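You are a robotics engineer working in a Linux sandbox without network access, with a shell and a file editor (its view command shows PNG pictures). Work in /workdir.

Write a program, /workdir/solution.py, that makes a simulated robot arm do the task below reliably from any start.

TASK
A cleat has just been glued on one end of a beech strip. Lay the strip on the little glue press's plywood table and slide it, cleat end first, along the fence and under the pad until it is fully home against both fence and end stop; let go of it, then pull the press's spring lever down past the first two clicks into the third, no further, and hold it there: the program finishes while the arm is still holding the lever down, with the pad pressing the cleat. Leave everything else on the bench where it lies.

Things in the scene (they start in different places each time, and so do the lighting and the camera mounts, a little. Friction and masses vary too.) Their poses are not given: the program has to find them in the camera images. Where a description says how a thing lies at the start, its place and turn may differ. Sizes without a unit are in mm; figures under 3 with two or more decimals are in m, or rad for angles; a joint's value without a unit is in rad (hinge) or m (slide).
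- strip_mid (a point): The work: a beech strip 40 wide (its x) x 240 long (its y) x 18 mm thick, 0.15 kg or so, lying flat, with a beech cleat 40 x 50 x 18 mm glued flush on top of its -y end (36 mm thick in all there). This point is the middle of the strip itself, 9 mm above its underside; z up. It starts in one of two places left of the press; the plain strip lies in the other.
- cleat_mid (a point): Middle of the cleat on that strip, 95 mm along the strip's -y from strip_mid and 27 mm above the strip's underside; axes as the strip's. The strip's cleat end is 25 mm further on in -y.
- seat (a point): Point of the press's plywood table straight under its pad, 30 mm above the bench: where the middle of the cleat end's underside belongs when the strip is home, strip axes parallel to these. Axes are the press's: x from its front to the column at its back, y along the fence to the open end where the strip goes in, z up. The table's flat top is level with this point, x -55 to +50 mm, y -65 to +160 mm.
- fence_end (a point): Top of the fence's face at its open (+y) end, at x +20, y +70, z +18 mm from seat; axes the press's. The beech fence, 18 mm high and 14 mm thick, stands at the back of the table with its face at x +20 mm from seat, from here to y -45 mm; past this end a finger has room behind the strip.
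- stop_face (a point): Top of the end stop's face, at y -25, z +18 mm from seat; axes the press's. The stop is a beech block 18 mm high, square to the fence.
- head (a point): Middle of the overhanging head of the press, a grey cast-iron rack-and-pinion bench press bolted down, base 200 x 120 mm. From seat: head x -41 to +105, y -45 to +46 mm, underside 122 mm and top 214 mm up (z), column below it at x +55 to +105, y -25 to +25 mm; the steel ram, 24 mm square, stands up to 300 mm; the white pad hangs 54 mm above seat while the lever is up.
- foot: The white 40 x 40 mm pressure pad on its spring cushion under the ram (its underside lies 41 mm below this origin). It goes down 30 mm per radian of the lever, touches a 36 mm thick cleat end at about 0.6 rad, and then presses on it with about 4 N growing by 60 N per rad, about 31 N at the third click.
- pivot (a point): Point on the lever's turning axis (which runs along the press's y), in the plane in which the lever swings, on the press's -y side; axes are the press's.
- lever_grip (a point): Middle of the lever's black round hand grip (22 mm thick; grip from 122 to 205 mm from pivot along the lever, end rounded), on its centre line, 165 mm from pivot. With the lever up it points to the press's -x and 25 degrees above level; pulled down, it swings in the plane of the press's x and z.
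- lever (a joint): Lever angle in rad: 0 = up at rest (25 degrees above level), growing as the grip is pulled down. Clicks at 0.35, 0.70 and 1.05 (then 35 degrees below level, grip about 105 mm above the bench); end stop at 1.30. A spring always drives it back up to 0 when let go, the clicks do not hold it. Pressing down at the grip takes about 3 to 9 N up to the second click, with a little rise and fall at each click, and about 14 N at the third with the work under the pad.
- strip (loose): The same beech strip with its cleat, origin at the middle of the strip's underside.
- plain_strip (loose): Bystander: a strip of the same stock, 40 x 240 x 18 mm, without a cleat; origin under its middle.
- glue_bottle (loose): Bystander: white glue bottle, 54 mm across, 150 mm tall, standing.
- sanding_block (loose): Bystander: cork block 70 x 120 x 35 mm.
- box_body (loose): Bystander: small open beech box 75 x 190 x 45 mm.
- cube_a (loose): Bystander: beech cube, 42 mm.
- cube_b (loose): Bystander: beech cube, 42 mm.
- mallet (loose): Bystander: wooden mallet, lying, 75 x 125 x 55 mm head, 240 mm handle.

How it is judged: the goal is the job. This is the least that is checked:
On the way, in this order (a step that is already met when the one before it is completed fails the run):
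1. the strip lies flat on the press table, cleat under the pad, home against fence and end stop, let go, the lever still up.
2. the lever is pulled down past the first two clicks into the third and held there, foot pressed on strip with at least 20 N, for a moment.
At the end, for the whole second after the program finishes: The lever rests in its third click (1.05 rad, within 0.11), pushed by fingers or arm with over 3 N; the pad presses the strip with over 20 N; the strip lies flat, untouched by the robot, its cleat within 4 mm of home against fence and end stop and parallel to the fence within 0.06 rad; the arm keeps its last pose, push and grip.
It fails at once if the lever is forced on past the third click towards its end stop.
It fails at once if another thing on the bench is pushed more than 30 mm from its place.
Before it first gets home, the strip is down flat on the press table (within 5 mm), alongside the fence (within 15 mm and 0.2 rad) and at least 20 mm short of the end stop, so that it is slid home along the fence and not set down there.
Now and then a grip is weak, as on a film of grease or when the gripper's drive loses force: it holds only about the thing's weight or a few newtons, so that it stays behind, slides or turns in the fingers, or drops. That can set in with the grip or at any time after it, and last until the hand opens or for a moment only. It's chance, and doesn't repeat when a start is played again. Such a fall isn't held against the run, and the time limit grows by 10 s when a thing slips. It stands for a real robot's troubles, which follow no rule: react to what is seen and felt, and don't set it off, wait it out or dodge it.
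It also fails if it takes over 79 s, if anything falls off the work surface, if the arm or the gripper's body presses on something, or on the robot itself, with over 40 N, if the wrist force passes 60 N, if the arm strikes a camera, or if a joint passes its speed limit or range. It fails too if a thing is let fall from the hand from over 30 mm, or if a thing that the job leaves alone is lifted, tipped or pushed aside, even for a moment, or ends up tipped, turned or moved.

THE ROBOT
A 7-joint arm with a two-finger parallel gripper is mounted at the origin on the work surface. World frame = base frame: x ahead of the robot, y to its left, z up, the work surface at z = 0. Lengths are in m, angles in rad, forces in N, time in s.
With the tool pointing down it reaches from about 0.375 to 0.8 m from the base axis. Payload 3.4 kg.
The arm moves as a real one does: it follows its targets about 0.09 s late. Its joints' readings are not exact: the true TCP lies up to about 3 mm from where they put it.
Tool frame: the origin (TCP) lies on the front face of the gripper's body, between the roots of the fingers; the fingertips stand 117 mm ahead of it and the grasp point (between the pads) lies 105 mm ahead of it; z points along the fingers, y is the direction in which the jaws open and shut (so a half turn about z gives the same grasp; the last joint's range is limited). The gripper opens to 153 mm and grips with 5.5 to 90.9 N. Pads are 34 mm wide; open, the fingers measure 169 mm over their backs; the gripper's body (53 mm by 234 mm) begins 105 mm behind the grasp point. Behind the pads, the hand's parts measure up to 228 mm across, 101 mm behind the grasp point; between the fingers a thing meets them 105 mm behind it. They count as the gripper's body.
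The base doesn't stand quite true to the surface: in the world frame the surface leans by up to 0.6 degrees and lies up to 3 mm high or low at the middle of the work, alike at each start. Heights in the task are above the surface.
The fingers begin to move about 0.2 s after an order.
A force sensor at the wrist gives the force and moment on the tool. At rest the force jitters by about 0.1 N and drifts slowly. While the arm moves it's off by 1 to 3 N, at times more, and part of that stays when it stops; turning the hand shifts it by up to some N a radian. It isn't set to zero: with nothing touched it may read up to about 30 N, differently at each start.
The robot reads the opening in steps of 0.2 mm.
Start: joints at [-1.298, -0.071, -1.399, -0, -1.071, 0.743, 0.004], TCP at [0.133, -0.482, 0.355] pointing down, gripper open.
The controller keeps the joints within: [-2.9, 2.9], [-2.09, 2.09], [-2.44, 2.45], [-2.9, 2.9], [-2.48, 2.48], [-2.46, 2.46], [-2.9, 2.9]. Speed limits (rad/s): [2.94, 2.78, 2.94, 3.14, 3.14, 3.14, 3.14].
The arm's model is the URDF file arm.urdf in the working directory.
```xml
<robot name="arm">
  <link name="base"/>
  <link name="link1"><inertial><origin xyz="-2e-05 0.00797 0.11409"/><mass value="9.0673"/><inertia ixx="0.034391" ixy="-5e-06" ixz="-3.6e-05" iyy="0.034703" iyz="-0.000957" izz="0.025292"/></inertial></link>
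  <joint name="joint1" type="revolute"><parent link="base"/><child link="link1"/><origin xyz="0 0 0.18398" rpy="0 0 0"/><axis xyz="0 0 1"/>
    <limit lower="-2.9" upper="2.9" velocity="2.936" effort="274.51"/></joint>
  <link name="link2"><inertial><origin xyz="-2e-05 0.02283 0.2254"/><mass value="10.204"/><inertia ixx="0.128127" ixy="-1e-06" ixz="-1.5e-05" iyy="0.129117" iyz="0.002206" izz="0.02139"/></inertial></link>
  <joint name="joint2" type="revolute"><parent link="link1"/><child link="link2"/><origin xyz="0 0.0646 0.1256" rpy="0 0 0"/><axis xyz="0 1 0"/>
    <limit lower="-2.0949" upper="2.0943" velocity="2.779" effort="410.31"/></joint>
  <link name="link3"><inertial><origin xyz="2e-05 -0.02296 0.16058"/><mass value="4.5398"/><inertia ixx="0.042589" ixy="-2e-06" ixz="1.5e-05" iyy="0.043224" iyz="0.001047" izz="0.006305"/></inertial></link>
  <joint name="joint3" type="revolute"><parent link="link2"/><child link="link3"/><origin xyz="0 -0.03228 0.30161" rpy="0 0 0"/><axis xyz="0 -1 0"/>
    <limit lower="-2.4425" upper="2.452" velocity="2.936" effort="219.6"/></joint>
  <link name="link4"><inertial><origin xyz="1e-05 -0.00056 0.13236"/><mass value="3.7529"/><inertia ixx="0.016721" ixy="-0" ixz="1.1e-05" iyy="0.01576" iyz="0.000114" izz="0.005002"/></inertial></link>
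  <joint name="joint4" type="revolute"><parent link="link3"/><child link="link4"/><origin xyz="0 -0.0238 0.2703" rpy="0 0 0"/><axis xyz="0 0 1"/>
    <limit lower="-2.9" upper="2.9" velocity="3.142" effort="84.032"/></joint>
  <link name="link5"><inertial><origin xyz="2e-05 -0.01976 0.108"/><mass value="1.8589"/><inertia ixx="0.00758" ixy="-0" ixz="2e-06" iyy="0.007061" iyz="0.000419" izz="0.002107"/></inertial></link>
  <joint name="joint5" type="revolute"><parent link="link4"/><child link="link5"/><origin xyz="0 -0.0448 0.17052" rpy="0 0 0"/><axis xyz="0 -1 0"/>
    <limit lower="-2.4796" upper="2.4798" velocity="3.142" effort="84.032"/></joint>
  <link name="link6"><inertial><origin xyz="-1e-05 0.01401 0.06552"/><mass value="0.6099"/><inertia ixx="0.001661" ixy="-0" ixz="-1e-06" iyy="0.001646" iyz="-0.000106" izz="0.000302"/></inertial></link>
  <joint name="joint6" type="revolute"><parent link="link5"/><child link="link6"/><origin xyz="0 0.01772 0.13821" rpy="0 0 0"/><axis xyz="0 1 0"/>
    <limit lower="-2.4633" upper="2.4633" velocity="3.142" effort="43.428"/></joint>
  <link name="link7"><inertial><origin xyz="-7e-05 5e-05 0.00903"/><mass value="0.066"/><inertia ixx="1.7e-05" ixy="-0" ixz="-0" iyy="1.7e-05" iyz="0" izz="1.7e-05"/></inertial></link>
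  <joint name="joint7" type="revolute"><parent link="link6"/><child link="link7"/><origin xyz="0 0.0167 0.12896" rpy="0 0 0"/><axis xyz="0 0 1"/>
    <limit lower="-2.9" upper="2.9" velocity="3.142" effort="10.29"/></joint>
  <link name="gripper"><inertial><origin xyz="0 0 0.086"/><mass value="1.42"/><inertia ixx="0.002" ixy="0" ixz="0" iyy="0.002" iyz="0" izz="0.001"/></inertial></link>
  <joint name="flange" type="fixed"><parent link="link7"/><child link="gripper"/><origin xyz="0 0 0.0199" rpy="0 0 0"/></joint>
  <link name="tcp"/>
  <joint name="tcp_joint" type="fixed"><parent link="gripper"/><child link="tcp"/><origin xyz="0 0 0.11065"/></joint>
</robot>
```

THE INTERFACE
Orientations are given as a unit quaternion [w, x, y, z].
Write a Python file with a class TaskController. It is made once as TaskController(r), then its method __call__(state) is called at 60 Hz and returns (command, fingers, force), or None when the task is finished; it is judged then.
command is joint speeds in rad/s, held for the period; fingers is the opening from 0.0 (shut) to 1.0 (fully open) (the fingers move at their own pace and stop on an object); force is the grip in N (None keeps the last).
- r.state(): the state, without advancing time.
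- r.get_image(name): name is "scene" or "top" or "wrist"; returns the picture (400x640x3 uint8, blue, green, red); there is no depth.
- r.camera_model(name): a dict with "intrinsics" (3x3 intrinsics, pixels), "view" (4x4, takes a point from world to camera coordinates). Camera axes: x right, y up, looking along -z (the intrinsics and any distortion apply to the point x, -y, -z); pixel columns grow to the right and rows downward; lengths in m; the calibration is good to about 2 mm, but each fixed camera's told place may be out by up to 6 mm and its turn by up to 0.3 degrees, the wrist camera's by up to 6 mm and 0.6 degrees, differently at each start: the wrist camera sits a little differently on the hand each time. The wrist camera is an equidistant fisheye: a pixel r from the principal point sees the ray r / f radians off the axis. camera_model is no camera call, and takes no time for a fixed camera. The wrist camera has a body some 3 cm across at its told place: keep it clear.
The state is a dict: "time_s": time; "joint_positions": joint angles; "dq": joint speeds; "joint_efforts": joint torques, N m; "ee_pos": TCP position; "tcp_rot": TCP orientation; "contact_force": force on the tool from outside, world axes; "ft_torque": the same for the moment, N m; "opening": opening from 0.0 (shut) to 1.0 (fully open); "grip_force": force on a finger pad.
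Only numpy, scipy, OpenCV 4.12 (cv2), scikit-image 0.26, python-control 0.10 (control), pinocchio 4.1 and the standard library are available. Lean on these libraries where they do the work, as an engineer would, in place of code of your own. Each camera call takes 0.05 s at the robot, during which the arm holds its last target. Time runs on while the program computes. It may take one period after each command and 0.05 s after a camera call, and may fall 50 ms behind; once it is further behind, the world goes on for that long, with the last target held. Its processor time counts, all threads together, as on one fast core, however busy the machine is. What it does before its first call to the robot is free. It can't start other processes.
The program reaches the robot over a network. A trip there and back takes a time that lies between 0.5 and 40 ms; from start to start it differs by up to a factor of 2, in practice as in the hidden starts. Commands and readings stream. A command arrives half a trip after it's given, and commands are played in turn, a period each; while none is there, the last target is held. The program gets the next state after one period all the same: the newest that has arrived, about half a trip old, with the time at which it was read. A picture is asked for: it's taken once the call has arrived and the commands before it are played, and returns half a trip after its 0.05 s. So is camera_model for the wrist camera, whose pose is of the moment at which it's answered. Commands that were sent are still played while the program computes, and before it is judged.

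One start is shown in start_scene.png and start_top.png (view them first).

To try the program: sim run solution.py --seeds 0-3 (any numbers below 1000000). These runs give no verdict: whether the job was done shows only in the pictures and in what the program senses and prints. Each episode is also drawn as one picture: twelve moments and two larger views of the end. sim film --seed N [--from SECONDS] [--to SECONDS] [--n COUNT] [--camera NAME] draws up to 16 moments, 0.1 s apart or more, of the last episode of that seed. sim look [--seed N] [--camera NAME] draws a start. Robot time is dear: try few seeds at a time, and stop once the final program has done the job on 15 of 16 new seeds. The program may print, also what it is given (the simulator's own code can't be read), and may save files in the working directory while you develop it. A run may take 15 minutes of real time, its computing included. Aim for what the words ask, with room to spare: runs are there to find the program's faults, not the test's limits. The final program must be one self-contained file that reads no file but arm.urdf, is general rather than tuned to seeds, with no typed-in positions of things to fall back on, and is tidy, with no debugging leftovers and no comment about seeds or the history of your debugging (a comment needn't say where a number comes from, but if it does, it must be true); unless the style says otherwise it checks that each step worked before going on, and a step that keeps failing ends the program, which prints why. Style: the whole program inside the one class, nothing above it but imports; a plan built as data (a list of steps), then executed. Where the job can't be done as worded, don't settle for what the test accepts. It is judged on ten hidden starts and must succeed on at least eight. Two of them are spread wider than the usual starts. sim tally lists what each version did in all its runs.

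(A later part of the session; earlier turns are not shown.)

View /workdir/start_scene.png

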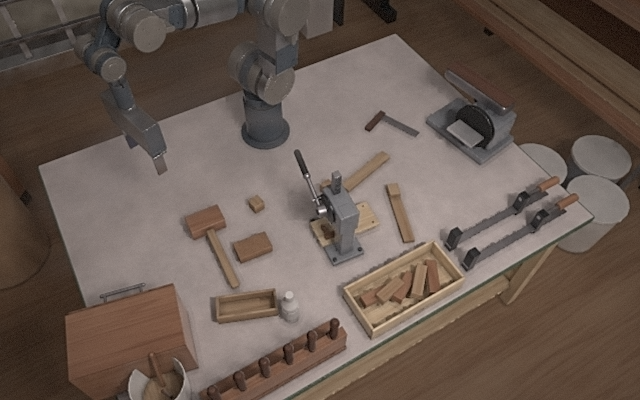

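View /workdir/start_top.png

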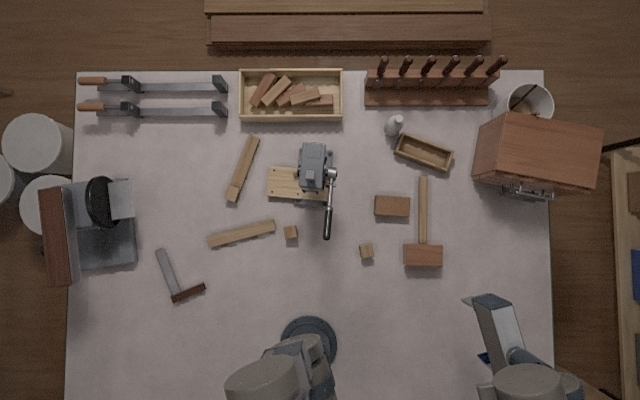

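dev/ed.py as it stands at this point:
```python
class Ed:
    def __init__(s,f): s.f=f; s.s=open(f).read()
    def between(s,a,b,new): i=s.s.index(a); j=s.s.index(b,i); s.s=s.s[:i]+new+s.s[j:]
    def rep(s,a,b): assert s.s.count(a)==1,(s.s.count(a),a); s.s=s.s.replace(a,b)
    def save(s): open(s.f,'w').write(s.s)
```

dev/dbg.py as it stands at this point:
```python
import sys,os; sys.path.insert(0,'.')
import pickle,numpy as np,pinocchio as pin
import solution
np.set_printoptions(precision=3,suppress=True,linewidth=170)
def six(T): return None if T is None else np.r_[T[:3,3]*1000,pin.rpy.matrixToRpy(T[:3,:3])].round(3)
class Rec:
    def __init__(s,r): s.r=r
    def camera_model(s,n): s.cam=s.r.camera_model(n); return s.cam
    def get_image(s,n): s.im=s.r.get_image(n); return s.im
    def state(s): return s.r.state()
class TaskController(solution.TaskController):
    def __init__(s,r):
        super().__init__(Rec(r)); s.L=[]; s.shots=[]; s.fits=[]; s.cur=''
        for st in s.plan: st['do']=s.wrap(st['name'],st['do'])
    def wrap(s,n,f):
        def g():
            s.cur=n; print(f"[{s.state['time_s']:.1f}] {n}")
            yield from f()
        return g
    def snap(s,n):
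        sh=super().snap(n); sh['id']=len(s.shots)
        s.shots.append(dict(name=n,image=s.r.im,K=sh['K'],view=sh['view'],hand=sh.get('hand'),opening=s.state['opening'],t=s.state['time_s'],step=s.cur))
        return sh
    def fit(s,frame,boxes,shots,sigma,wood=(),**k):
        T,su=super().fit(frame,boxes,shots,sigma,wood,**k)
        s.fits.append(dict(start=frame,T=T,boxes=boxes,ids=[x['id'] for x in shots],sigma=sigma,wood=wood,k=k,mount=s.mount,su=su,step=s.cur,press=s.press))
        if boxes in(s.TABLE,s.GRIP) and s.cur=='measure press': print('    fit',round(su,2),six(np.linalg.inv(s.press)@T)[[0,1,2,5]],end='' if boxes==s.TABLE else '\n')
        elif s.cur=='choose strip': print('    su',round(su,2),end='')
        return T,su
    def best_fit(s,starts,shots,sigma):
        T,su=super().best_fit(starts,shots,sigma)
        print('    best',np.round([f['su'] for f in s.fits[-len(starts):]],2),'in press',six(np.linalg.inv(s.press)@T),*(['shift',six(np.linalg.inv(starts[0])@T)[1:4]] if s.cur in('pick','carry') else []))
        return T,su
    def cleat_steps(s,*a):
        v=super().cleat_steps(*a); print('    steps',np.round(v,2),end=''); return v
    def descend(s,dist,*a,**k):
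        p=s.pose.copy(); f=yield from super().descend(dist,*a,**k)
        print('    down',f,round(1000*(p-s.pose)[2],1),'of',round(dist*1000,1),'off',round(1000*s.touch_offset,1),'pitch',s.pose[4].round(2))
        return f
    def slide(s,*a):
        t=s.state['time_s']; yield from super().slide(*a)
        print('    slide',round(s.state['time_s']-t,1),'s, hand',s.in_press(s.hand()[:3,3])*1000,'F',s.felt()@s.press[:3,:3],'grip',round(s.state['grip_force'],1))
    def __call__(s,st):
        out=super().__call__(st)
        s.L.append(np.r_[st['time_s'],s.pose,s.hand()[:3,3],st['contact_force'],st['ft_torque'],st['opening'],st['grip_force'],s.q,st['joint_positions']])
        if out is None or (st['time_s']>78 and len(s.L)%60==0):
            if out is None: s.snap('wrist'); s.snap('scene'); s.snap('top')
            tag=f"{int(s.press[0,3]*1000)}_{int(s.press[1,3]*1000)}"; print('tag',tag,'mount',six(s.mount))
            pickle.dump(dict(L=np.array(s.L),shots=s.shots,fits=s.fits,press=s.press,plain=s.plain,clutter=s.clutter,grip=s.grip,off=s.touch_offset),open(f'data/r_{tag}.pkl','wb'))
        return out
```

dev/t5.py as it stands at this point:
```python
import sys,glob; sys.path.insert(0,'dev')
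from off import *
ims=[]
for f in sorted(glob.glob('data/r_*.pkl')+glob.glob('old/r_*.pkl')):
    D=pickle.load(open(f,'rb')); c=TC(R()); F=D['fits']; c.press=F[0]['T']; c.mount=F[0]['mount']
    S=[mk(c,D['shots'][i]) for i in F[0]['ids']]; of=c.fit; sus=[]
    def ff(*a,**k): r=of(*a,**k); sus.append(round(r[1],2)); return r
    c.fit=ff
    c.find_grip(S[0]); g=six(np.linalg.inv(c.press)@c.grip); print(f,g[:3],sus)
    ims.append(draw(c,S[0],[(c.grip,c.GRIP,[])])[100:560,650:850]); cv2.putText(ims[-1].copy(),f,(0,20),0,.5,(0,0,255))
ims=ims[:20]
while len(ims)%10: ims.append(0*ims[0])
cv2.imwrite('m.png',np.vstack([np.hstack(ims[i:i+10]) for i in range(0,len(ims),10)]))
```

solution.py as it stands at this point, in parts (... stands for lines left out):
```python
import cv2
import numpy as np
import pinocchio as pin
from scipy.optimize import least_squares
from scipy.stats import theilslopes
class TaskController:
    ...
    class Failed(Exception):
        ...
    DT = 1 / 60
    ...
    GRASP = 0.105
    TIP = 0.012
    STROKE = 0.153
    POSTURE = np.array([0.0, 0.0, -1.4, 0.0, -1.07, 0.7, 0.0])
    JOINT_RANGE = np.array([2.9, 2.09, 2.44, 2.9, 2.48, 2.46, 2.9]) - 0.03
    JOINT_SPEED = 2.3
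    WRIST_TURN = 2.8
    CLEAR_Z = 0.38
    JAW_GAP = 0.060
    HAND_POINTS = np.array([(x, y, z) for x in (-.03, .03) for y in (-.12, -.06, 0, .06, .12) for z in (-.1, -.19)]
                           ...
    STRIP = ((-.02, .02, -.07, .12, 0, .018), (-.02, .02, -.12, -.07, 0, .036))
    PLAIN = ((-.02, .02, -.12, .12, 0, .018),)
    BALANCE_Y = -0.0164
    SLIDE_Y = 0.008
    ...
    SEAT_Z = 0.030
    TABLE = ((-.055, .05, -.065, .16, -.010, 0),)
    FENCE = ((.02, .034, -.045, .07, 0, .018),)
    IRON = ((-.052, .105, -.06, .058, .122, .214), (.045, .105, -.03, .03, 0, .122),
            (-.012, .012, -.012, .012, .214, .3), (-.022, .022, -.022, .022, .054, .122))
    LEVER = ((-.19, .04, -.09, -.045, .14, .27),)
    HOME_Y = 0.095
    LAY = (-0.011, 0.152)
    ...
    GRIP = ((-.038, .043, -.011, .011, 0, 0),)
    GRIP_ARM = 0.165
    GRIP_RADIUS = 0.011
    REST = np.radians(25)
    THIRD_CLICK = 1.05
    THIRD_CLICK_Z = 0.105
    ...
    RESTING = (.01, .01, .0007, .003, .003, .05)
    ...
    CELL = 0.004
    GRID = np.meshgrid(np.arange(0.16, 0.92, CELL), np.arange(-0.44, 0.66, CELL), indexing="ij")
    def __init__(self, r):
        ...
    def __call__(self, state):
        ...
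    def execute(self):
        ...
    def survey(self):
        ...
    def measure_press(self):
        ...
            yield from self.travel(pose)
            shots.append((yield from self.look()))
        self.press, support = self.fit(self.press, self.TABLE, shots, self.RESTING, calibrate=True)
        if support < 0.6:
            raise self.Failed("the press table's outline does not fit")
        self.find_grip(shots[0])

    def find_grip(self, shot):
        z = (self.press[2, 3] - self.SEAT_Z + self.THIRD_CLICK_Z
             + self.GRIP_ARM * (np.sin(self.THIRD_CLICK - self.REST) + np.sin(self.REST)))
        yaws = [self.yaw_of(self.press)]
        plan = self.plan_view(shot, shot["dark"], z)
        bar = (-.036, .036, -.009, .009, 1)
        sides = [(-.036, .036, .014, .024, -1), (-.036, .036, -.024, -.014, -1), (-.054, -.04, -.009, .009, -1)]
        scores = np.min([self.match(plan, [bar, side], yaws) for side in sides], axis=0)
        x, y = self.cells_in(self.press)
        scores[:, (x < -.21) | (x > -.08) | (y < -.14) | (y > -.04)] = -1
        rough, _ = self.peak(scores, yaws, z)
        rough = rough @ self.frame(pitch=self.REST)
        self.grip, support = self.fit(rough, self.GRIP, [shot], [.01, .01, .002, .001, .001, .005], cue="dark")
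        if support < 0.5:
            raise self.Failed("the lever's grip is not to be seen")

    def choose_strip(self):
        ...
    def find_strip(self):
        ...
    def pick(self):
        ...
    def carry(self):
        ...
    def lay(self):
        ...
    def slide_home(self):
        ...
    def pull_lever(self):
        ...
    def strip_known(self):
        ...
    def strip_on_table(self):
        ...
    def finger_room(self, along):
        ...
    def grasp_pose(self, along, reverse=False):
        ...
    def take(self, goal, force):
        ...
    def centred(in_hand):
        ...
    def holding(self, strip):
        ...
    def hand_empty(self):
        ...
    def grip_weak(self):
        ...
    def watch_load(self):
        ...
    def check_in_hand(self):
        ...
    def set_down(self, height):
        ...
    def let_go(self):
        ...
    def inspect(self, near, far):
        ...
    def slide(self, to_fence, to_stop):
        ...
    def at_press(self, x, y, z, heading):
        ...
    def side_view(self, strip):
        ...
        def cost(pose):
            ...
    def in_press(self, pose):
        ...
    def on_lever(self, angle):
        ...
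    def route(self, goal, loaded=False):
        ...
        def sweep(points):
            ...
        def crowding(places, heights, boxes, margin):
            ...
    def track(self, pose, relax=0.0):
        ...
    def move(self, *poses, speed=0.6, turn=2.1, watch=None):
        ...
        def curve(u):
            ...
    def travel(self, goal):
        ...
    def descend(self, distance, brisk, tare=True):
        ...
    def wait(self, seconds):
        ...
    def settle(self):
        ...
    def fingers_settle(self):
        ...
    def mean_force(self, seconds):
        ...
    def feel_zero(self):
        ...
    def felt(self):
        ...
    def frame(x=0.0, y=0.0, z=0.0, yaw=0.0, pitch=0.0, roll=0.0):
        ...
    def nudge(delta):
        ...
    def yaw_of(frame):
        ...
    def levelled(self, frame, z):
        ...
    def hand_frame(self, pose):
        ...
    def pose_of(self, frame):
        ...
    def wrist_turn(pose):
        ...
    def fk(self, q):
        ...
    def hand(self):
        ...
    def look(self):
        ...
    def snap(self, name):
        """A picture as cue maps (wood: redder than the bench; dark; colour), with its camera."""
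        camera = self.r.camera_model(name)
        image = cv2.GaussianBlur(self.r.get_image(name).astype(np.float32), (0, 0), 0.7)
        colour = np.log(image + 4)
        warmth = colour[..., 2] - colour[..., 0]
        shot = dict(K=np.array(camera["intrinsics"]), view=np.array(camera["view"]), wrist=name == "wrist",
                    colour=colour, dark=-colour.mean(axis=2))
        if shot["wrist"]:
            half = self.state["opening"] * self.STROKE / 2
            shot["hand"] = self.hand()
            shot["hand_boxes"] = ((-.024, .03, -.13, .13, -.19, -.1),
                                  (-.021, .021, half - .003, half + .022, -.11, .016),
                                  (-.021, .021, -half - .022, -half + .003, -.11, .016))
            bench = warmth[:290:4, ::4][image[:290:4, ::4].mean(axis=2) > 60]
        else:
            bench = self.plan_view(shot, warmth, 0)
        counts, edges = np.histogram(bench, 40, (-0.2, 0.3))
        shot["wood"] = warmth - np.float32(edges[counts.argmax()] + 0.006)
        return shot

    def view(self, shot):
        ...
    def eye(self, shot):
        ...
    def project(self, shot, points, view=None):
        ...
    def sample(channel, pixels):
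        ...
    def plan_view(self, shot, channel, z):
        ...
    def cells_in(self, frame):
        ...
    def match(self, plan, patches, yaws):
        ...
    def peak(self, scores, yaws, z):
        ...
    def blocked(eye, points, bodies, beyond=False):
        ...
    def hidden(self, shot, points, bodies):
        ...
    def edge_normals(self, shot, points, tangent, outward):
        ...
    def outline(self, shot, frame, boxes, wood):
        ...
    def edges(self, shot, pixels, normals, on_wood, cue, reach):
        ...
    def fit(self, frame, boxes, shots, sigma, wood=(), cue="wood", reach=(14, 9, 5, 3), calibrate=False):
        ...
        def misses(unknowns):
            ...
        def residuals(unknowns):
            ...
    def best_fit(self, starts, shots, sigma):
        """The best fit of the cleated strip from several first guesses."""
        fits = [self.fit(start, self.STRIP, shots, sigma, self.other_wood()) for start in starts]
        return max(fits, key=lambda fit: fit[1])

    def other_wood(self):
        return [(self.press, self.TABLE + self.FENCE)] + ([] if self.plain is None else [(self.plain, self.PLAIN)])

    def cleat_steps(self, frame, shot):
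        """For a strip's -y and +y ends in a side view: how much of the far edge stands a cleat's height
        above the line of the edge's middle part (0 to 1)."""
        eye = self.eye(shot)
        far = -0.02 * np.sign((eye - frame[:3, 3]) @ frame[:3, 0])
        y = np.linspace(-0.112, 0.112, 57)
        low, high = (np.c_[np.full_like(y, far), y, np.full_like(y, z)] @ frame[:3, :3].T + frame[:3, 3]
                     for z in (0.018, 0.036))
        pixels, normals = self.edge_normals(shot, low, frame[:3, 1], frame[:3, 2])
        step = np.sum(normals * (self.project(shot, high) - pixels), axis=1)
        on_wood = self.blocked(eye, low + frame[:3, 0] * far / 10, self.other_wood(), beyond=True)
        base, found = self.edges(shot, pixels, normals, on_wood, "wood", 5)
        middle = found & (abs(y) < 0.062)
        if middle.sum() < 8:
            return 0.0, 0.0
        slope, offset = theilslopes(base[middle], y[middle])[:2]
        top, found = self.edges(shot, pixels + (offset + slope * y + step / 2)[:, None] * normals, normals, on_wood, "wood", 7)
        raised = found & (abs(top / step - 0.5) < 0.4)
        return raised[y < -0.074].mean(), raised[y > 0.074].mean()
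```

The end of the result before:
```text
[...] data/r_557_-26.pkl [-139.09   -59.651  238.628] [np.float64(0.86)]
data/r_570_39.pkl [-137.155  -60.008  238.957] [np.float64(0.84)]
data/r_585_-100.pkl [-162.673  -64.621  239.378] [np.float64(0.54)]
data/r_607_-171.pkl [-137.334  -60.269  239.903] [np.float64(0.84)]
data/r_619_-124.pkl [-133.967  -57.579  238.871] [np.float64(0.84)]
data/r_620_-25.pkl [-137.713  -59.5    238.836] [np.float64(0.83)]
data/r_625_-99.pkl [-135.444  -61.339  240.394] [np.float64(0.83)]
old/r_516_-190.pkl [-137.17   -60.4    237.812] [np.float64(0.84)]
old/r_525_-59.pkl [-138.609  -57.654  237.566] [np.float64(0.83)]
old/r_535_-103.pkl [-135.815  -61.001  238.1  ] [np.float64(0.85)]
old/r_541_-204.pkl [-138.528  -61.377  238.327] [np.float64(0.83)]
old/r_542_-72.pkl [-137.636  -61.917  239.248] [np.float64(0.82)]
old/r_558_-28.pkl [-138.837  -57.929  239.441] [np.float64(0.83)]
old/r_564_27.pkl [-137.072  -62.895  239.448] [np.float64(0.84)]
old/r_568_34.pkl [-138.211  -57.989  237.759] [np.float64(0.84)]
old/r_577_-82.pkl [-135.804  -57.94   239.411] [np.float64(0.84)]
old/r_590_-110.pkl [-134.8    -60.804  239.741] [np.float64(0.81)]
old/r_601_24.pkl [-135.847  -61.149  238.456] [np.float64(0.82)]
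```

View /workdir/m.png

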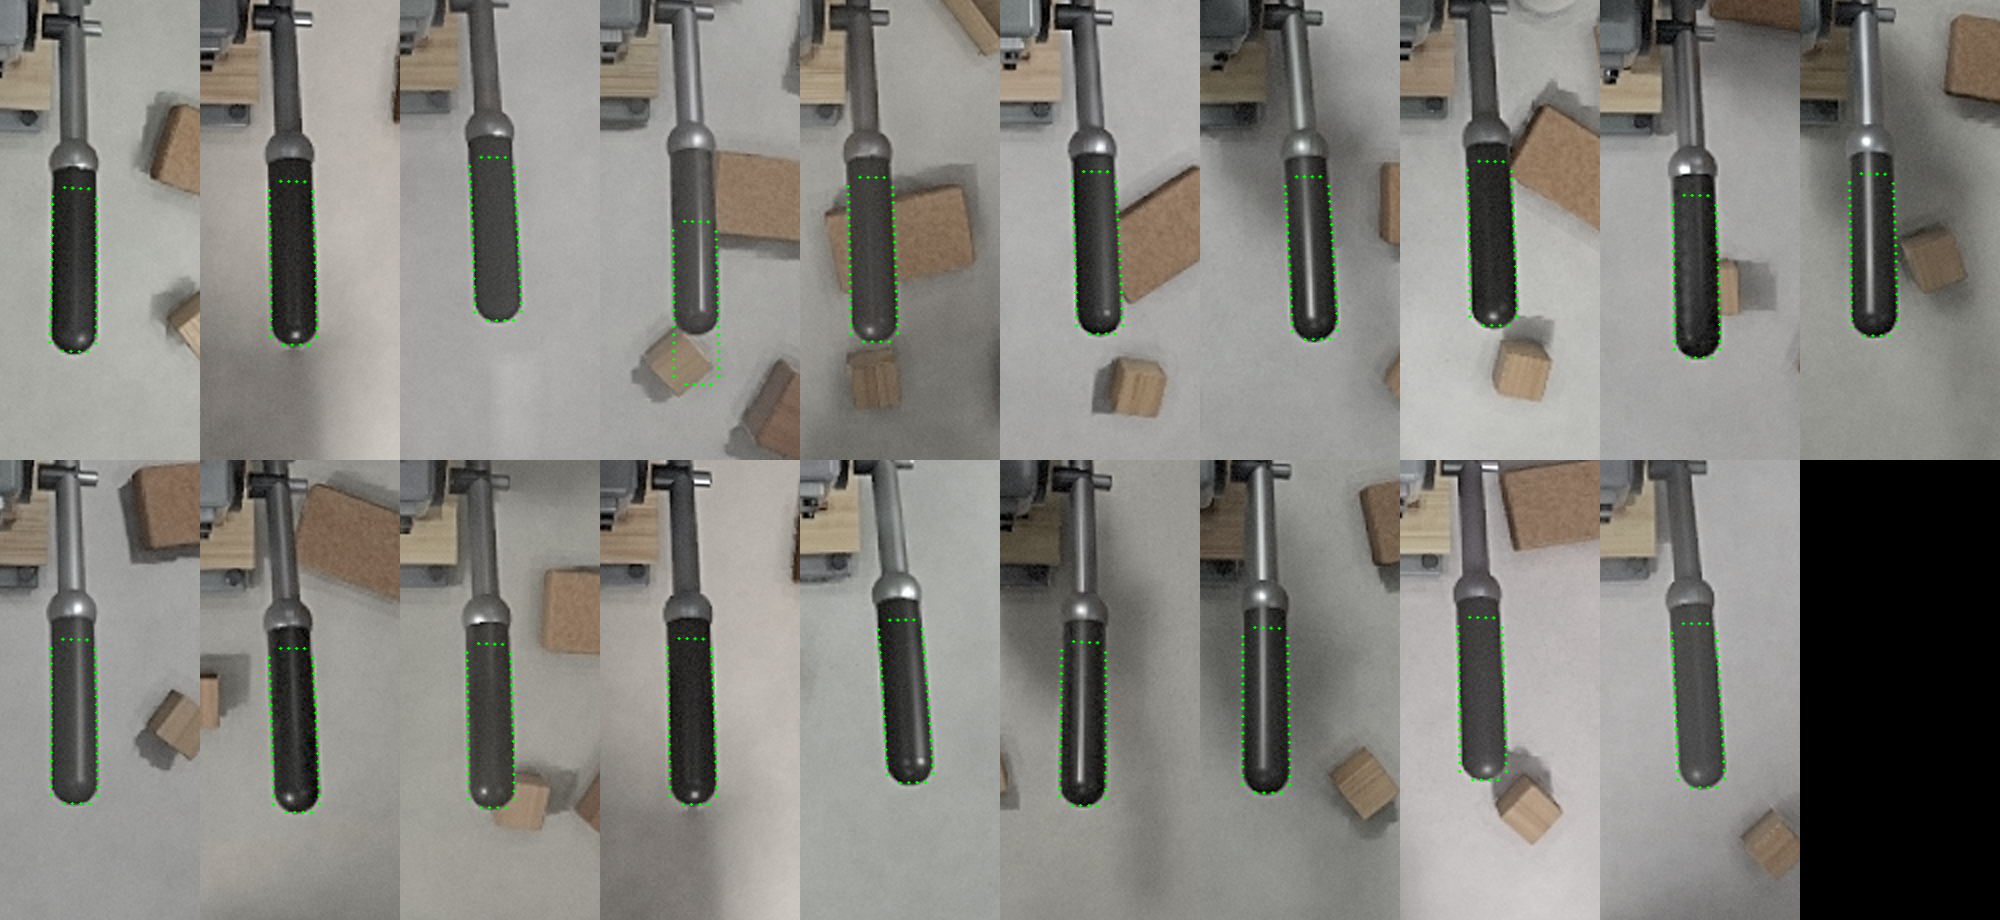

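```bash
cd /workdir; python3 - <<'E'
import sys; sys.path.insert(0,'dev')
from ed import Ed
e=Ed('solution.py')
e.between("        rough = rough @ self.frame(pitch=self.REST)","            raise self.Failed(\"the lever's grip",'''        fits = [self.fit(rough @ self.frame(x=x, pitch=self.REST), self.GRIP, [shot], [.01, .01, 1e-4, 1e-4, 1e-4, .003],
                         cue="dark", reach=(9, 5, 3)) for x in (0, -.012, .012, -.024, .024)]
        self.grip, support = max(fits, key=lambda fit: fit[1])
        if support < 0.6:
''')
e.rep("    def find_grip(self, shot):\n",'    def find_grip(self, shot):\n        """The raised lever\'s grip: a dark bar in front of the press, on its -y side."""\n')
e.rep("colour=colour, dark=-colour.mean(axis=2))","colour=colour)")
e.rep("        return shot\n",'        shot["dark"] = -colour.mean(axis=2) - 1.5 * np.clip(shot["wood"] - 0.1, 0, 0.3)\n        return shot\n')
e.rep("(wood: redder than the bench; dark; colour)","(wood: redder than the bench; dark, unless wood; colour)")
e.save()
e=Ed('dev/dbg.py')
e.rep("if boxes in(s.TABLE,s.GRIP) and","if boxes in(s.TABLE,) and")
e.rep("    def cleat_steps(","    def find_grip(s,sh):\n        super().find_grip(sh); print('  grip',six(np.linalg.inv(s.press)@s.grip)[:3],round(max(f['su'] for f in s.fits[-5:]),2))\n    def cleat_steps(")
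e.rep("if out is None or (st['time_s']>78 and len(s.L)%60==0):","if out is None:")
e.save()
E
sed -i 's/sus.append(round(r\[1\],2))/sus.append(round(float(r[1]),2))/' dev/t5.py; python3 dev/t5.py; cat solution.py
```

```text
data/r_539_-47.pkl [-127.516  -61.148  239.032] [0.85, 0.59, 0.93, 0.5, 0.79]
data/r_557_-26.pkl [-127.001  -58.856  238.841] [0.85, 0.69, 0.91, 0.52, 0.81]
data/r_570_39.pkl [-126.274  -59.196  239.537] [0.84, 0.64, 0.9, 0.51, 0.79]
data/r_585_-100.pkl [-125.693  -62.031  239.017] [0.85, 0.63, 0.89, 0.5, 0.79]
data/r_607_-171.pkl [-126.526  -59.53   240.425] [0.81, 0.6, 0.83, 0.51, 0.88]
data/r_619_-124.pkl [-123.824  -56.8    240.013] [0.84, 0.64, 0.9, 0.53, 0.78]
data/r_620_-25.pkl [-126.571  -58.603  239.447] [0.83, 0.64, 0.91, 0.52, 0.81]
data/r_625_-99.pkl [-125.719  -60.737  239.739] [0.81, 0.69, 0.88, 0.53, 0.72]
old/r_516_-190.pkl [-125.733  -59.514  238.171] [0.84, 0.62, 0.91, 0.52, 0.78]
old/r_525_-59.pkl [-127.347  -57.111  238.141] [0.83, 0.69, 0.89, 0.48, 0.73]
old/r_535_-103.pkl [-123.949  -60.249  238.29 ] [0.85, 0.62, 0.9, 0.5, 0.81]
old/r_541_-204.pkl [-127.491  -60.449  239.124] [0.83, 0.68, 0.9, 0.55, 0.77]
old/r_542_-72.pkl [-127.236  -61.068  240.197] [0.81, 0.64, 0.9, 0.52, 0.77]
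old/r_558_-28.pkl [-127.792  -57.093  240.186] [0.83, 0.66, 0.94, 0.56, 0.79]
old/r_564_27.pkl [-125.726  -61.996  239.843] [0.84, 0.69, 0.97, 0.53, 0.78]
old/r_568_34.pkl [-126.149  -57.327  238.125] [0.84, 0.58, 0.88, 0.5, 0.73]
old/r_577_-82.pkl [-124.907  -57.394  240.297] [0.84, 0.73, 0.87, 0.53, 0.81]
old/r_590_-110.pkl [-124.443  -60.002  240.748] [0.81, 0.65, 0.84, 0.59, 0.74]
old/r_601_24.pkl [-125.83   -60.188  239.521] [0.81, 0.61, 0.85, 0.49, 0.76]
import cv2
import numpy as np
import pinocchio as pin
from scipy.optimize import least_squares
from scipy.stats import theilslopes


class TaskController:
    """Seats the cleated strip in the glue press and holds the lever in its third click.

    Frames are 4x4 matrices in the world. A hand pose is [x, y, z, heading, pitch, roll] of the
    grasp point, heading being the direction of the tool's x axis. Boxes are
    (x0, x1, y0, y1, z0, z1) in their object's frame. Steps are generators that yield joint
    speeds and raise Failed when their check does not pass.
    """

    class Failed(Exception):
        """A step did not do what it should."""

    DT = 1 / 60

    # Arm and hand
    GRASP = 0.105
    TIP = 0.012
    STROKE = 0.153
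    POSTURE = np.array([0.0, 0.0, -1.4, 0.0, -1.07, 0.7, 0.0])
    JOINT_RANGE = np.array([2.9, 2.09, 2.44, 2.9, 2.48, 2.46, 2.9]) - 0.03
    JOINT_SPEED = 2.3
    WRIST_TURN = 2.8
    CLEAR_Z = 0.38
    JAW_GAP = 0.060
    HAND_POINTS = np.array([(x, y, z) for x in (-.03, .03) for y in (-.12, -.06, 0, .06, .12) for z in (-.1, -.19)]
                           + [(-.1, .016, -.19), (0, -.085, .012), (0, 0, .012), (0, .085, .012)])

    # Strip, from the middle of its underside
    STRIP = ((-.02, .02, -.07, .12, 0, .018), (-.02, .02, -.12, -.07, 0, .036))
    PLAIN = ((-.02, .02, -.12, .12, 0, .018),)
    BALANCE_Y = -0.0164
    SLIDE_Y = 0.008

    # Press, from the seat
    SEAT_Z = 0.030
    TABLE = ((-.055, .05, -.065, .16, -.010, 0),)
    FENCE = ((.02, .034, -.045, .07, 0, .018),)
    IRON = ((-.052, .105, -.06, .058, .122, .214), (.045, .105, -.03, .03, 0, .122),
            (-.012, .012, -.012, .012, .214, .3), (-.022, .022, -.022, .022, .054, .122))
    LEVER = ((-.19, .04, -.09, -.045, .14, .27),)
    HOME_Y = 0.095
    LAY = (-0.011, 0.152)

    # Lever, from the middle of its grip, x towards the pivot
    GRIP = ((-.038, .043, -.011, .011, 0, 0),)
    GRIP_ARM = 0.165
    GRIP_RADIUS = 0.011
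    REST = np.radians(25)
    THIRD_CLICK = 1.05
    THIRD_CLICK_Z = 0.105

    # How far a body resting on a level surface may stray in a fit: x, y, z and the turns about them
    RESTING = (.01, .01, .0007, .003, .003, .05)

    # Plan views of the bench
    CELL = 0.004
    GRID = np.meshgrid(np.arange(0.16, 0.92, CELL), np.arange(-0.44, 0.66, CELL), indexing="ij")

    def __init__(self, r):
        cv2.setNumThreads(1)
        self.r = r
        self.model = pin.buildModelFromUrdf("arm.urdf")
        self.data = self.model.createData()
        self.tcp = self.model.getFrameId("tcp")
        self.state = self.q = self.pose = None
        self.fingers, self.force = 1.0, 50.0
        self.mount = np.eye(4)
        self.touch_offset = 0.0
        self.press = self.grip = self.strip = self.plain = self.in_hand = None
        self.candidates = self.clutter = self.zero = None
        self.trail = []
        self.grasp_places = [self.BALANCE_Y + shift for shift in (0, .02, -.02, .04, .06)]

        # On failure the plan resumes at "retry"; a step whose "unless" holds is passed over.
        self.plan = [
            dict(name="survey", do=self.survey, retry="survey", tries=3),
            dict(name="measure press", do=self.measure_press, retry="measure press", tries=2),
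            dict(name="choose strip", do=self.choose_strip, retry="choose strip", tries=2),
            dict(name="find strip", do=self.find_strip, unless=self.strip_known, retry="find strip", tries=3),
            dict(name="pick", do=self.pick, unless=self.strip_on_table, retry="find strip", tries=4),
            dict(name="carry", do=self.carry, unless=self.strip_on_table, retry="find strip", tries=3),
            dict(name="lay", do=self.lay, unless=self.strip_on_table, retry="find strip", tries=3),
            dict(name="slide home", do=self.slide_home, retry="find strip", tries=4),
            dict(name="pull lever", do=self.pull_lever, retry="pull lever", tries=2),
        ]
        self.job = self.execute()

    def __call__(self, state):
        self.state = state
        if self.q is None:
            self.q = np.array(state["joint_positions"], float)
            self.pose = self.pose_of(self.fk(self.q))
        speeds = next(self.job, None)
        return None if speeds is None else (speeds, self.fingers, self.force)

    def execute(self):
        names = [step["name"] for step in self.plan]
        failures = dict.fromkeys(names, 0)
        index = 0
        while index < len(self.plan):
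            step = self.plan[index]
            try:
                if not ("unless" in step and step["unless"]()):
                    yield from step["do"]()
                index += 1
            except self.Failed as why:
                failures[step["name"]] += 1
                print(f"{self.state['time_s']:.1f} s, {step['name']}: {why}")
                if failures[step["name"]] >= step["tries"]:
                    print(f"Giving up: '{step['name']}' keeps failing.")
                    return
                index = names.index(step["retry"])
        print("Done: the strip is home and the lever is held in its third click.")

    # ------------------------------------------------------------------ steps

    def survey(self):
        """Rough places of the press and both strips, from the top camera."""
        yield from self.wait(0.05)
        shot = self.snap("top")
        wood = np.clip(shot["wood"] / 0.2, 0, 1)
        table = [(-.055, .05, .07, .16, 1), (-.055, -.035, .07, .16, .3), (.03, .05, .07, .16, .3),
                 (-.055, .05, .14, .16, .3), (-.055, -.04, -.06, .07, .2), (-.08, -.06, -.06, .16, -.5),
                 (.055, .075, .07, .16, -.4), (-.055, .05, .165, .185, -.4)]
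        head = [(-.041, .105, -.045, .046, -1)]
        yaws = np.arange(-0.72, 0.73, 0.04)
        scores = (self.match(self.plan_view(shot, wood, self.SEAT_Z), table, yaws)
                  + self.match(self.plan_view(shot, np.clip(shot["wood"] / 0.2, -.5, 1), 0.244), head, yaws))
        self.press, score = self.peak(scores, yaws, self.SEAT_Z)
        if score < 1.2:
            raise self.Failed("the press is not to be seen")

        self.clutter = self.plan_view(shot, wood, 0.018)
        strip = [(-.02, .02, -.12, .12, 1), (-.04, -.025, -.12, .12, -.5), (.025, .04, -.12, .12, -.5),
                 (-.02, .02, .125, .14, -.1), (-.02, .02, -.14, -.125, -.1)]
        yaws = np.arange(0, np.pi, np.pi / 48)
        scores = self.match(self.clutter, strip, yaws)
        scores[:, self.cells_in(self.press)[1] < 0.1] = -1
        self.candidates = []
        for _ in range(2):
            frame, score = self.peak(scores, yaws, 0)
            if score < 0.5:
                raise self.Failed("two strips are not to be seen left of the press")
            self.candidates.append(frame)
            x, y = self.cells_in(frame)
            scores[:, (abs(x) < 0.035) & (abs(y) < 0.14)] = -1

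    def measure_press(self):
        """Exact press pose, wrist camera mount and lever grip, from three wrist pictures."""
        front = self.at_press(-.16, -.03, self.CLEAR_Z - self.SEAT_Z, np.pi)
        if self.pose[1] < front[1]:
            yield from self.move(np.r_[self.pose[:2], self.CLEAR_Z, self.pose[3:]], front, speed=0.8)
        shots = []
        for pose in (front, self.at_press(-.04, .16, .3, 1.5 * np.pi), self.at_press(-.02, .12, .15, 1.5 * np.pi)):
            yield from self.travel(pose)
            shots.append((yield from self.look()))
        self.press, support = self.fit(self.press, self.TABLE, shots, self.RESTING, calibrate=True)
        if support < 0.6:
            raise self.Failed("the press table's outline does not fit")
        self.find_grip(shots[0])

    def find_grip(self, shot):
        """The raised lever's grip: a dark bar in front of the press, on its -y side."""
        z = (self.press[2, 3] - self.SEAT_Z + self.THIRD_CLICK_Z
             + self.GRIP_ARM * (np.sin(self.THIRD_CLICK - self.REST) + np.sin(self.REST)))
        yaws = [self.yaw_of(self.press)]
        plan = self.plan_view(shot, shot["dark"], z)
        bar = (-.036, .036, -.009, .009, 1)
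        sides = [(-.036, .036, .014, .024, -1), (-.036, .036, -.024, -.014, -1), (-.054, -.04, -.009, .009, -1)]
        scores = np.min([self.match(plan, [bar, side], yaws) for side in sides], axis=0)
        x, y = self.cells_in(self.press)
        scores[:, (x < -.21) | (x > -.08) | (y < -.14) | (y > -.04)] = -1
        rough, _ = self.peak(scores, yaws, z)
        fits = [self.fit(rough @ self.frame(x=x, pitch=self.REST), self.GRIP, [shot], [.01, .01, 1e-4, 1e-4, 1e-4, .003],
                         cue="dark", reach=(9, 5, 3)) for x in (0, -.012, .012, -.024, .024)]
        self.grip, support = max(fits, key=lambda fit: fit[1])
        if support < 0.6:
            raise self.Failed("the lever's grip is not to be seen")

    def choose_strip(self):
        """Tell the cleated strip from the plain one, and its cleat end from its tail."""
        shots = []
        for frame in self.candidates:
            yield from self.travel(self.side_view(frame))
            shots.append((yield from self.look()))
        frames = [self.fit(frame, self.PLAIN, shots, self.RESTING)[0] for frame in self.candidates]
        steps = np.array([self.cleat_steps(frame, shot) for frame, shot in zip(frames, shots)])
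        index, end = np.unravel_index(steps.argmax(), steps.shape)
        if steps.max() - np.sort(steps, axis=None)[-2] < 0.35:
            self.candidates.reverse()
            raise self.Failed("cannot tell where the cleat is")
        strip = self.levelled(frames[index] @ self.frame(yaw=end * np.pi), 0)
        strip, support = self.fit(strip, self.STRIP, shots, self.RESTING, calibrate=True)
        if support < 0.5:
            raise self.Failed("the strip's outline does not fit")
        self.strip, self.plain = strip, frames[1 - index]
        x, y = self.cells_in(self.candidates[index])
        self.clutter[(abs(x) < 0.036) & (abs(y) < 0.138)] = 0

    def find_strip(self):
        """Look for the strip along the way that it was last taken."""
        self.fingers = 1.0
        trail = np.array(self.trail)
        x, y = (trail.min(axis=0) + trail.max(axis=0)) / 2
        yield from self.move(self.pose + [0, 0, 0.04, 0, 0, 0])
        yield from self.travel([max(x - 0.02, 0.4), max(y, self.press[1, 3] + 0.22), 0.33, np.pi, 0, 0])
        shots = [(yield from self.look())]

        # Wood that was there from the start, and what the hand or the press hides, says nothing.
        z = 0.03
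        evidence = self.plan_view(shots[0], np.clip(shots[0]["wood"] / 0.1 - 1, -1, 1), z)
        cells = np.dstack([*self.GRID, np.full_like(self.GRID[0], z)]).reshape(-1, 3)
        hidden = self.hidden(shots[0], cells, [(self.press, self.IRON)]).reshape(evidence.shape)
        x, y = self.cells_in(self.press)
        old = (cv2.dilate(self.clutter, np.ones((5, 5))) > 0.5) | ((abs(x) < 0.07) & (abs(y - 0.04) < 0.127))
        evidence[hidden | (old & (evidence > 0))] = 0
        yaws = np.arange(0, np.pi, np.pi / 60)
        scores = (self.match(evidence, [(-.02, .02, -.12, .12, 1)], yaws)
                  + self.match(np.maximum(evidence, 0), [(-.045, -.03, -.12, .12, -.4), (.03, .045, -.12, .12, -.4)], yaws))
        distance = np.min([np.hypot(self.GRID[0] - x, self.GRID[1] - y) for x, y in trail], axis=0)
        rough, score = self.peak(scores - 5 * np.maximum(distance - 0.12, 0), yaws, 0)
        if score < 0.08:
            raise self.Failed("the strip is not to be seen")

        yield from self.travel(self.side_view(rough))
        shots.append((yield from self.look()))
        sigma = [.02, .02, .02, .15, .04, .1]
        starts = [rough @ self.frame(y=y, z=z, yaw=turn)
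                  for turn in (0, np.pi) for y in (-0.015, 0.015) for z in (0.005, 0.025)]
        frame, support = self.best_fit(starts, shots, sigma)
        here, there = self.cleat_steps(frame, shots[1])
        if there > here + 0.35:
            frame, support = self.best_fit([frame @ self.frame(yaw=np.pi)], shots, sigma)
        if support < 0.5:
            raise self.Failed("the strip does not lie cleat up")
        level = self.press[2, 3] if self.in_press(frame[:3, 3])[1] < 0.18 else 0
        if abs(frame[2, 1]) < 0.04 and abs(frame[2, 3] - level) < 0.011:
            frame, _ = self.best_fit([self.levelled(frame, level)], shots, self.RESTING)
        self.strip = frame

    def pick(self):
        """Take the strip near its centre of mass, where it is least apt to turn in the fingers, and lift it."""
        lift = max(0.056 - self.strip[2, 3], 0.025) + 0.12 * abs(self.strip[2, 1])
        along = max(self.grasp_places, key=self.finger_room)
        goal = self.grasp_pose(along)
        if abs(self.wrist_turn(goal)) > self.WRIST_TURN:
            goal = self.grasp_pose(along, reverse=True)
        try:
            yield from self.take(goal, 60.0)
        except self.Failed:
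            self.grasp_places.remove(along)
            raise
        yield from self.move(self.pose + [0, 0, lift, 0, 0, 0], speed=0.18)
        fault = yield from self.check_in_hand()
        if fault or self.grip_weak():
            yield from self.set_down(lift)
            raise self.Failed(fault or "the grip is weak")

    def carry(self):
        """Bring the strip over the press table, beside the fence and short of the pad."""
        goal = self.holding(self.press @ self.frame(*self.LAY, 0.026))
        yield from self.move(self.route(goal, loaded=True), goal, speed=0.3, turn=1.8, watch=self.watch_load)
< truncated lines 289-627 >
...le self.felt()[2] < 4.5:
            gone = start - self.pose[2]
            if gone > distance:
                return False
            yield self.track(self.pose - [0, 0, (0.018 if gone < brisk else 0.008) * self.DT, 0, 0, 0])
        for _ in range(round(0.8 / self.DT)):
            if self.felt()[2] < 3:
                break
            yield self.track(self.pose + [0, 0, 0.0004 * self.felt()[2] * self.DT, 0, 0, 0])
        return True

    def wait(self, seconds):
        for _ in range(round(seconds / self.DT)):
            yield np.zeros(7)

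    def settle(self):
        yield from self.wait(0.12)
        still = 0
        for speeds in self.wait(0.6):
            still = still + 1 if np.abs(self.state["dq"]).max() < 0.015 else 0
            if still > 3:
                return
            yield speeds

    def fingers_settle(self):
        yield from self.wait(0.3)
        openings = []
        for speeds in self.wait(1.5):
            openings.append(self.state["opening"])
            if len(openings) > 7 and np.ptp(openings[-8:]) < 0.002:
                return
            yield speeds

    def mean_force(self, seconds):
        forces = []
        for speeds in self.wait(seconds):
            yield speeds
            forces.append(self.state["contact_force"])
        return np.mean(forces, axis=0)

    def feel_zero(self):
        yield from self.settle()
        self.zero = yield from self.mean_force(0.12)

    def felt(self):
        return self.state["contact_force"] - self.zero

    # ------------------------------------------------------------------ geometry

    @staticmethod
    def frame(x=0.0, y=0.0, z=0.0, yaw=0.0, pitch=0.0, roll=0.0):
        return pin.SE3(pin.rpy.rpyToMatrix(roll, pitch, yaw), np.array([x, y, z], float)).homogeneous

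    @staticmethod
    def nudge(delta):
        return pin.SE3(pin.exp3(delta[3:6]), delta[:3]).homogeneous

    @staticmethod
    def yaw_of(frame):
        return np.arctan2(frame[1, 0], frame[0, 0])

    def levelled(self, frame, z):
        return self.frame(*frame[:2, 3], z, self.yaw_of(frame))

    def hand_frame(self, pose):
        return self.frame(*pose[:5], np.pi + pose[5])

    def pose_of(self, frame):
        """Hand pose of a frame, its heading unwrapped to where the last joint can give it."""
        roll, pitch, heading = pin.rpy.matrixToRpy(frame[:3, :3] * [1, -1, -1])
        bearing = np.arctan2(frame[1, 3], frame[0, 3])
        return np.r_[frame[:3, 3], bearing + (heading - bearing) % (2 * np.pi), pitch, roll]

    @staticmethod
    def wrist_turn(pose):
        return np.arctan2(pose[1], pose[0]) + np.pi - pose[3]

    def fk(self, q):
        pin.framesForwardKinematics(self.model, self.data, q)
        return self.data.oMf[self.tcp].homogeneous @ self.frame(z=self.GRASP)

    def hand(self):
        return self.fk(np.array(self.state["joint_positions"], float))

    # ------------------------------------------------------------------ vision

    def look(self):
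        yield from self.settle()
        return self.snap("wrist")

    def snap(self, name):
        """A picture as cue maps (wood: redder than the bench; dark, unless wood; colour), with its camera."""
        camera = self.r.camera_model(name)
        image = cv2.GaussianBlur(self.r.get_image(name).astype(np.float32), (0, 0), 0.7)
        colour = np.log(image + 4)
        warmth = colour[..., 2] - colour[..., 0]
        shot = dict(K=np.array(camera["intrinsics"]), view=np.array(camera["view"]), wrist=name == "wrist",
                    colour=colour)
        if shot["wrist"]:
            half = self.state["opening"] * self.STROKE / 2
            shot["hand"] = self.hand()
            shot["hand_boxes"] = ((-.024, .03, -.13, .13, -.19, -.1),
                                  (-.021, .021, half - .003, half + .022, -.11, .016),
                                  (-.021, .021, -half - .022, -half + .003, -.11, .016))
            bench = warmth[:290:4, ::4][image[:290:4, ::4].mean(axis=2) > 60]
        else:
            bench = self.plan_view(shot, warmth, 0)
        counts, edges = np.histogram(bench, 40, (-0.2, 0.3))
        shot["wood"] = warmth - np.float32(edges[counts.argmax()] + 0.006)
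        shot["dark"] = -colour.mean(axis=2) - 1.5 * np.clip(shot["wood"] - 0.1, 0, 0.3)
        return shot

    def view(self, shot):
        return self.mount @ shot["view"] if shot["wrist"] else shot["view"]

    def eye(self, shot):
        return np.linalg.inv(self.view(shot))[:3, 3]

    def project(self, shot, points, view=None):
        view = self.view(shot) if view is None else view
        ray = (points @ view[:3, :3].T + view[:3, 3]) * [1, -1, -1]
        if shot["wrist"]:
            off_axis = np.hypot(ray[..., 0], ray[..., 1]) + 1e-12
            scale = np.arctan2(off_axis, ray[..., 2]) / off_axis
        else:
            scale = 1 / ray[..., 2]
        return ray[..., :2] * scale[..., None] * np.diag(shot["K"])[:2] + shot["K"][:2, 2]

    @staticmethod
    def sample(channel, pixels):
        return cv2.remap(channel, pixels.astype(np.float32), None, cv2.INTER_LINEAR, borderMode=cv2.BORDER_REPLICATE)

    def plan_view(self, shot, channel, z):
        return self.sample(channel, self.project(shot, np.dstack([*self.GRID, np.full_like(self.GRID[0], z)])))

    def cells_in(self, frame):
        """x and y of the plan view's cells in a frame's axes."""
        cells = (self.GRID[0] - frame[0, 3] + 1j * (self.GRID[1] - frame[1, 3])) * np.exp(-1j * self.yaw_of(frame))
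        return cells.real, cells.imag

    def match(self, plan, patches, yaws):
        """Score maps, one a yaw, of a pattern of weighted rectangles (x0, x1, y0, y1, weight)."""
        offsets = np.arange(-50, 51) * self.CELL
        scores = []
        for yaw in yaws:
            cells = (offsets[:, None] + 1j * offsets) * np.exp(-1j * yaw)
            kernel = np.zeros(cells.shape, np.float32)
            for x0, x1, y0, y1, weight in patches:
                inside = (cells.real >= x0) & (cells.real <= x1) & (cells.imag >= y0) & (cells.imag <= y1)
                kernel[inside] += weight / inside.sum()
            scores.append(cv2.filter2D(plan, -1, kernel, borderType=cv2.BORDER_REPLICATE))
        return np.array(scores)

    def peak(self, scores, yaws, z):
        k, i, j = np.unravel_index(scores.argmax(), scores.shape)
        return self.frame(self.GRID[0][i, j], self.GRID[1][i, j], z, yaws[k]), scores[k, i, j]

    @staticmethod
    def blocked(eye, points, bodies, beyond=False):
        """Which sight lines from the eye meet a box, before their point or (beyond) anywhere."""
        hit = np.zeros(len(points), bool)
        for frame, boxes in bodies:
            start = (eye - frame[:3, 3]) @ frame[:3, :3]
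            rays = (points - eye) @ frame[:3, :3] + 1e-12
            for box in boxes:
                cuts = (np.reshape(box, (3, 2)) - start[:, None]) / rays[:, :, None]
                near, far = cuts.min(axis=2).max(axis=1), cuts.max(axis=2).min(axis=1)
                hit |= (near < far) & (far > 0) & (beyond | (near < 1))
        return hit

    def hidden(self, shot, points, bodies):
        """Which points a wrist picture does not show: out of frame, or behind the hand or other bodies."""
        pixels = self.project(shot, points)
        return (np.any((pixels < 4) | (pixels > [635, 395]), axis=1)
                | self.blocked(self.eye(shot), points, [*bodies, (shot["hand"], shot["hand_boxes"])]))

    def edge_normals(self, shot, points, tangent, outward):
        """Pixels of points on edges, and the edges' unit normals in the picture, towards the outward side."""
        pixels = self.project(shot, points)
        along, out = (self.project(shot, points + 0.001 * way) - pixels for way in (tangent, outward))
        normals = along @ [[0, 1], [-1, 0]]
        scale = np.sign(np.sum(normals * out, axis=1)) / (np.linalg.norm(normals, axis=1) + 1e-12)
        return pixels, normals * scale[:, None]

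    def outline(self, shot, frame, boxes, wood):
        """Visible outline of a body: its points in own axes and in pixels, their outward normals in the
        picture, their weights (ends count for more than sides) and whether other wood lies behind them."""
        eye = self.eye(shot)
        local_eye = (eye - frame[:3, 3]) @ frame[:3, :3]
        rows = []
        for box in boxes:
            bounds = np.reshape(box, (3, 2))
            facing = (local_eye[:, None] - bounds) * [-1, 1] > 0
            for axis, a, b in ((0, 1, 2), (1, 0, 2), (2, 0, 1)):
                along = np.arange(bounds[axis, 0] + 0.004, bounds[axis, 1] - 0.003, 0.004)
                for i, j in np.ndindex(2, 2):
                    if facing[a, i] != facing[b, j]:
                        row = np.zeros((len(along), 3, 3))
                        row[:, 0, axis], row[:, 0, a], row[:, 0, b] = along, bounds[a, i], bounds[b, j]
                        row[:, 1, axis], row[:, 2, a], row[:, 2, b] = 1, 2 * i - 1, 2 * j - 1
                        rows.append(row)
        local, tangent, outward = np.concatenate(rows).transpose(1, 0, 2)
        points = local @ frame[:3, :3].T + frame[:3, 3]
        outside = points + 0.002 * outward @ frame[:3, :3].T
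        pixels, normals = self.edge_normals(shot, points, tangent @ frame[:3, :3].T, outside - points)
        keep = ~(self.hidden(shot, outside + [0, 0, 0.004], [(self.press, self.IRON), *wood])
                 | self.blocked(eye, outside, [(frame, boxes)], beyond=True))
        weights = 1 + 3 * tangent[:, 0] if boxes in (self.STRIP, self.PLAIN) else np.ones(len(local))
        on_wood = self.blocked(eye, outside, wood, beyond=True)
        return local[keep], pixels[keep], normals[keep], weights[keep], on_wood[keep]

    def edges(self, shot, pixels, normals, on_wood, cue, reach):
        """Offset of the picture's edge along each normal, and whether there is one."""
        offsets = np.arange(-reach - 2, reach + 2.1, 0.5)
        lines = pixels[:, None] + offsets[:, None] * normals[:, None]
        across = normals[:, None] @ [[0, 1], [-1, 0]]
        signed, colour = (sum(self.sample(shot[name], lines + side * across) for side in (-1.5, 0, 1.5)) / 3
                          for name in (cue, "colour"))
        drop = (signed[:, :-6] - signed[:, 6:]) / 0.07
        if cue == "wood":
            drop *= signed[:, 6:] < 0.6 * signed[:, :-6] + 0.1
        change = np.linalg.norm(colour[:, 1:-5] - colour[:, 5:-1], axis=2) / 0.08
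        strength = np.where(on_wood[:, None], change, drop)
        offsets = offsets[3:-3]
        before, here, after = strength[:, :-2], strength[:, 1:-1], strength[:, 2:]
        peaks = (here >= before) & (here > after) & (here > 1)
        best = np.argmax(peaks * np.sqrt(np.abs(here)) * np.exp(-(offsets[1:-1] / reach) ** 2), axis=1)
        index = np.arange(len(pixels)), best
        shift = (before[index] - after[index]) / np.minimum(before[index] + after[index] - 2 * here[index], -1e-6) / 4
        return offsets[1:-1][best] + shift, peaks[index]

    def fit(self, frame, boxes, shots, sigma, wood=(), cue="wood", reach=(14, 9, 5, 3), calibrate=False):
        """Refine a body's frame so that its outline meets the edges in wrist pictures.

        sigma says how far each of its six freedoms may stray. With calibrate, the wrist camera's
        mount is refined too. Returns the frame and the share of the outline that the pictures bear out.
        """
        mount = self.mount
        # Unknowns, in units of sigma: the body's pose, the blur of edges in pixels, the camera's mount.
        sigma = np.r_[sigma, 0.5, [.003, .003, .002, .005, .005, .005] if calibrate else []]
        guess, support = np.zeros(len(sigma)), 0.0

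        def misses(unknowns):
            delta = unknowns * sigma
            body = frame @ self.nudge(delta)
            camera = self.nudge(delta[7:]) @ mount if calibrate else mount
            return delta[6] + np.concatenate([
                np.sum((self.project(shot, local @ body[:3, :3].T + body[:3, 3], camera @ shot["view"]) - found)
                       * normals, axis=1) for shot, local, normals, found in matches])

        def residuals(unknowns):
            miss = misses(unknowns)
            return np.r_[0.5 * np.sign(miss) * np.sqrt(np.log1p((4 * miss / radius) ** 2)), unknowns]

        for radius in reach:
            matches, matched, total = [], [], 0
            for shot in shots:
                local, pixels, normals, weights, on_wood = self.outline(shot, frame @ self.nudge(guess * sigma), boxes, wood)
                if len(local):
                    offsets, good = self.edges(shot, pixels, normals, on_wood, cue, radius)
                    matches.append((shot, local[good], normals[good], (pixels + offsets[:, None] * normals)[good]))
                    matched.extend(weights[good])
                    total += weights.sum()
            if len(matched) < 10:
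                return frame, 0.0
            guess = least_squares(residuals, guess, max_nfev=6, ftol=1e-3).x
            support = np.exp(-(misses(guess) / 1.5) ** 2) @ matched / total
            if calibrate:
                self.mount = self.nudge((guess * sigma)[7:]) @ mount
        return frame @ self.nudge(guess * sigma), support

    def best_fit(self, starts, shots, sigma):
        """The best fit of the cleated strip from several first guesses."""
        fits = [self.fit(start, self.STRIP, shots, sigma, self.other_wood()) for start in starts]
        return max(fits, key=lambda fit: fit[1])

    def other_wood(self):
        return [(self.press, self.TABLE + self.FENCE)] + ([] if self.plain is None else [(self.plain, self.PLAIN)])

    def cleat_steps(self, frame, shot):
        """For a strip's -y and +y ends in a side view: how much of the far edge stands a cleat's height
        above the line of the edge's middle part (0 to 1)."""
        eye = self.eye(shot)
        far = -0.02 * np.sign((eye - frame[:3, 3]) @ frame[:3, 0])
        y = np.linspace(-0.112, 0.112, 57)
        low, high = (np.c_[np.full_like(y, far), y, np.full_like(y, z)] @ frame[:3, :3].T + frame[:3, 3]
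                     for z in (0.018, 0.036))
        pixels, normals = self.edge_normals(shot, low, frame[:3, 1], frame[:3, 2])
        step = np.sum(normals * (self.project(shot, high) - pixels), axis=1)
        on_wood = self.blocked(eye, low + frame[:3, 0] * far / 10, self.other_wood(), beyond=True)
        base, found = self.edges(shot, pixels, normals, on_wood, "wood", 5)
        middle = found & (abs(y) < 0.062)
        if middle.sum() < 8:
            return 0.0, 0.0
        slope, offset = theilslopes(base[middle], y[middle])[:2]
        top, found = self.edges(shot, pixels + (offset + slope * y + step / 2)[:, None] * normals, normals, on_wood, "wood", 7)
        raised = found & (abs(top / step - 0.5) < 0.4)
        return raised[y < -0.074].mean(), raised[y > 0.074].mean()
```

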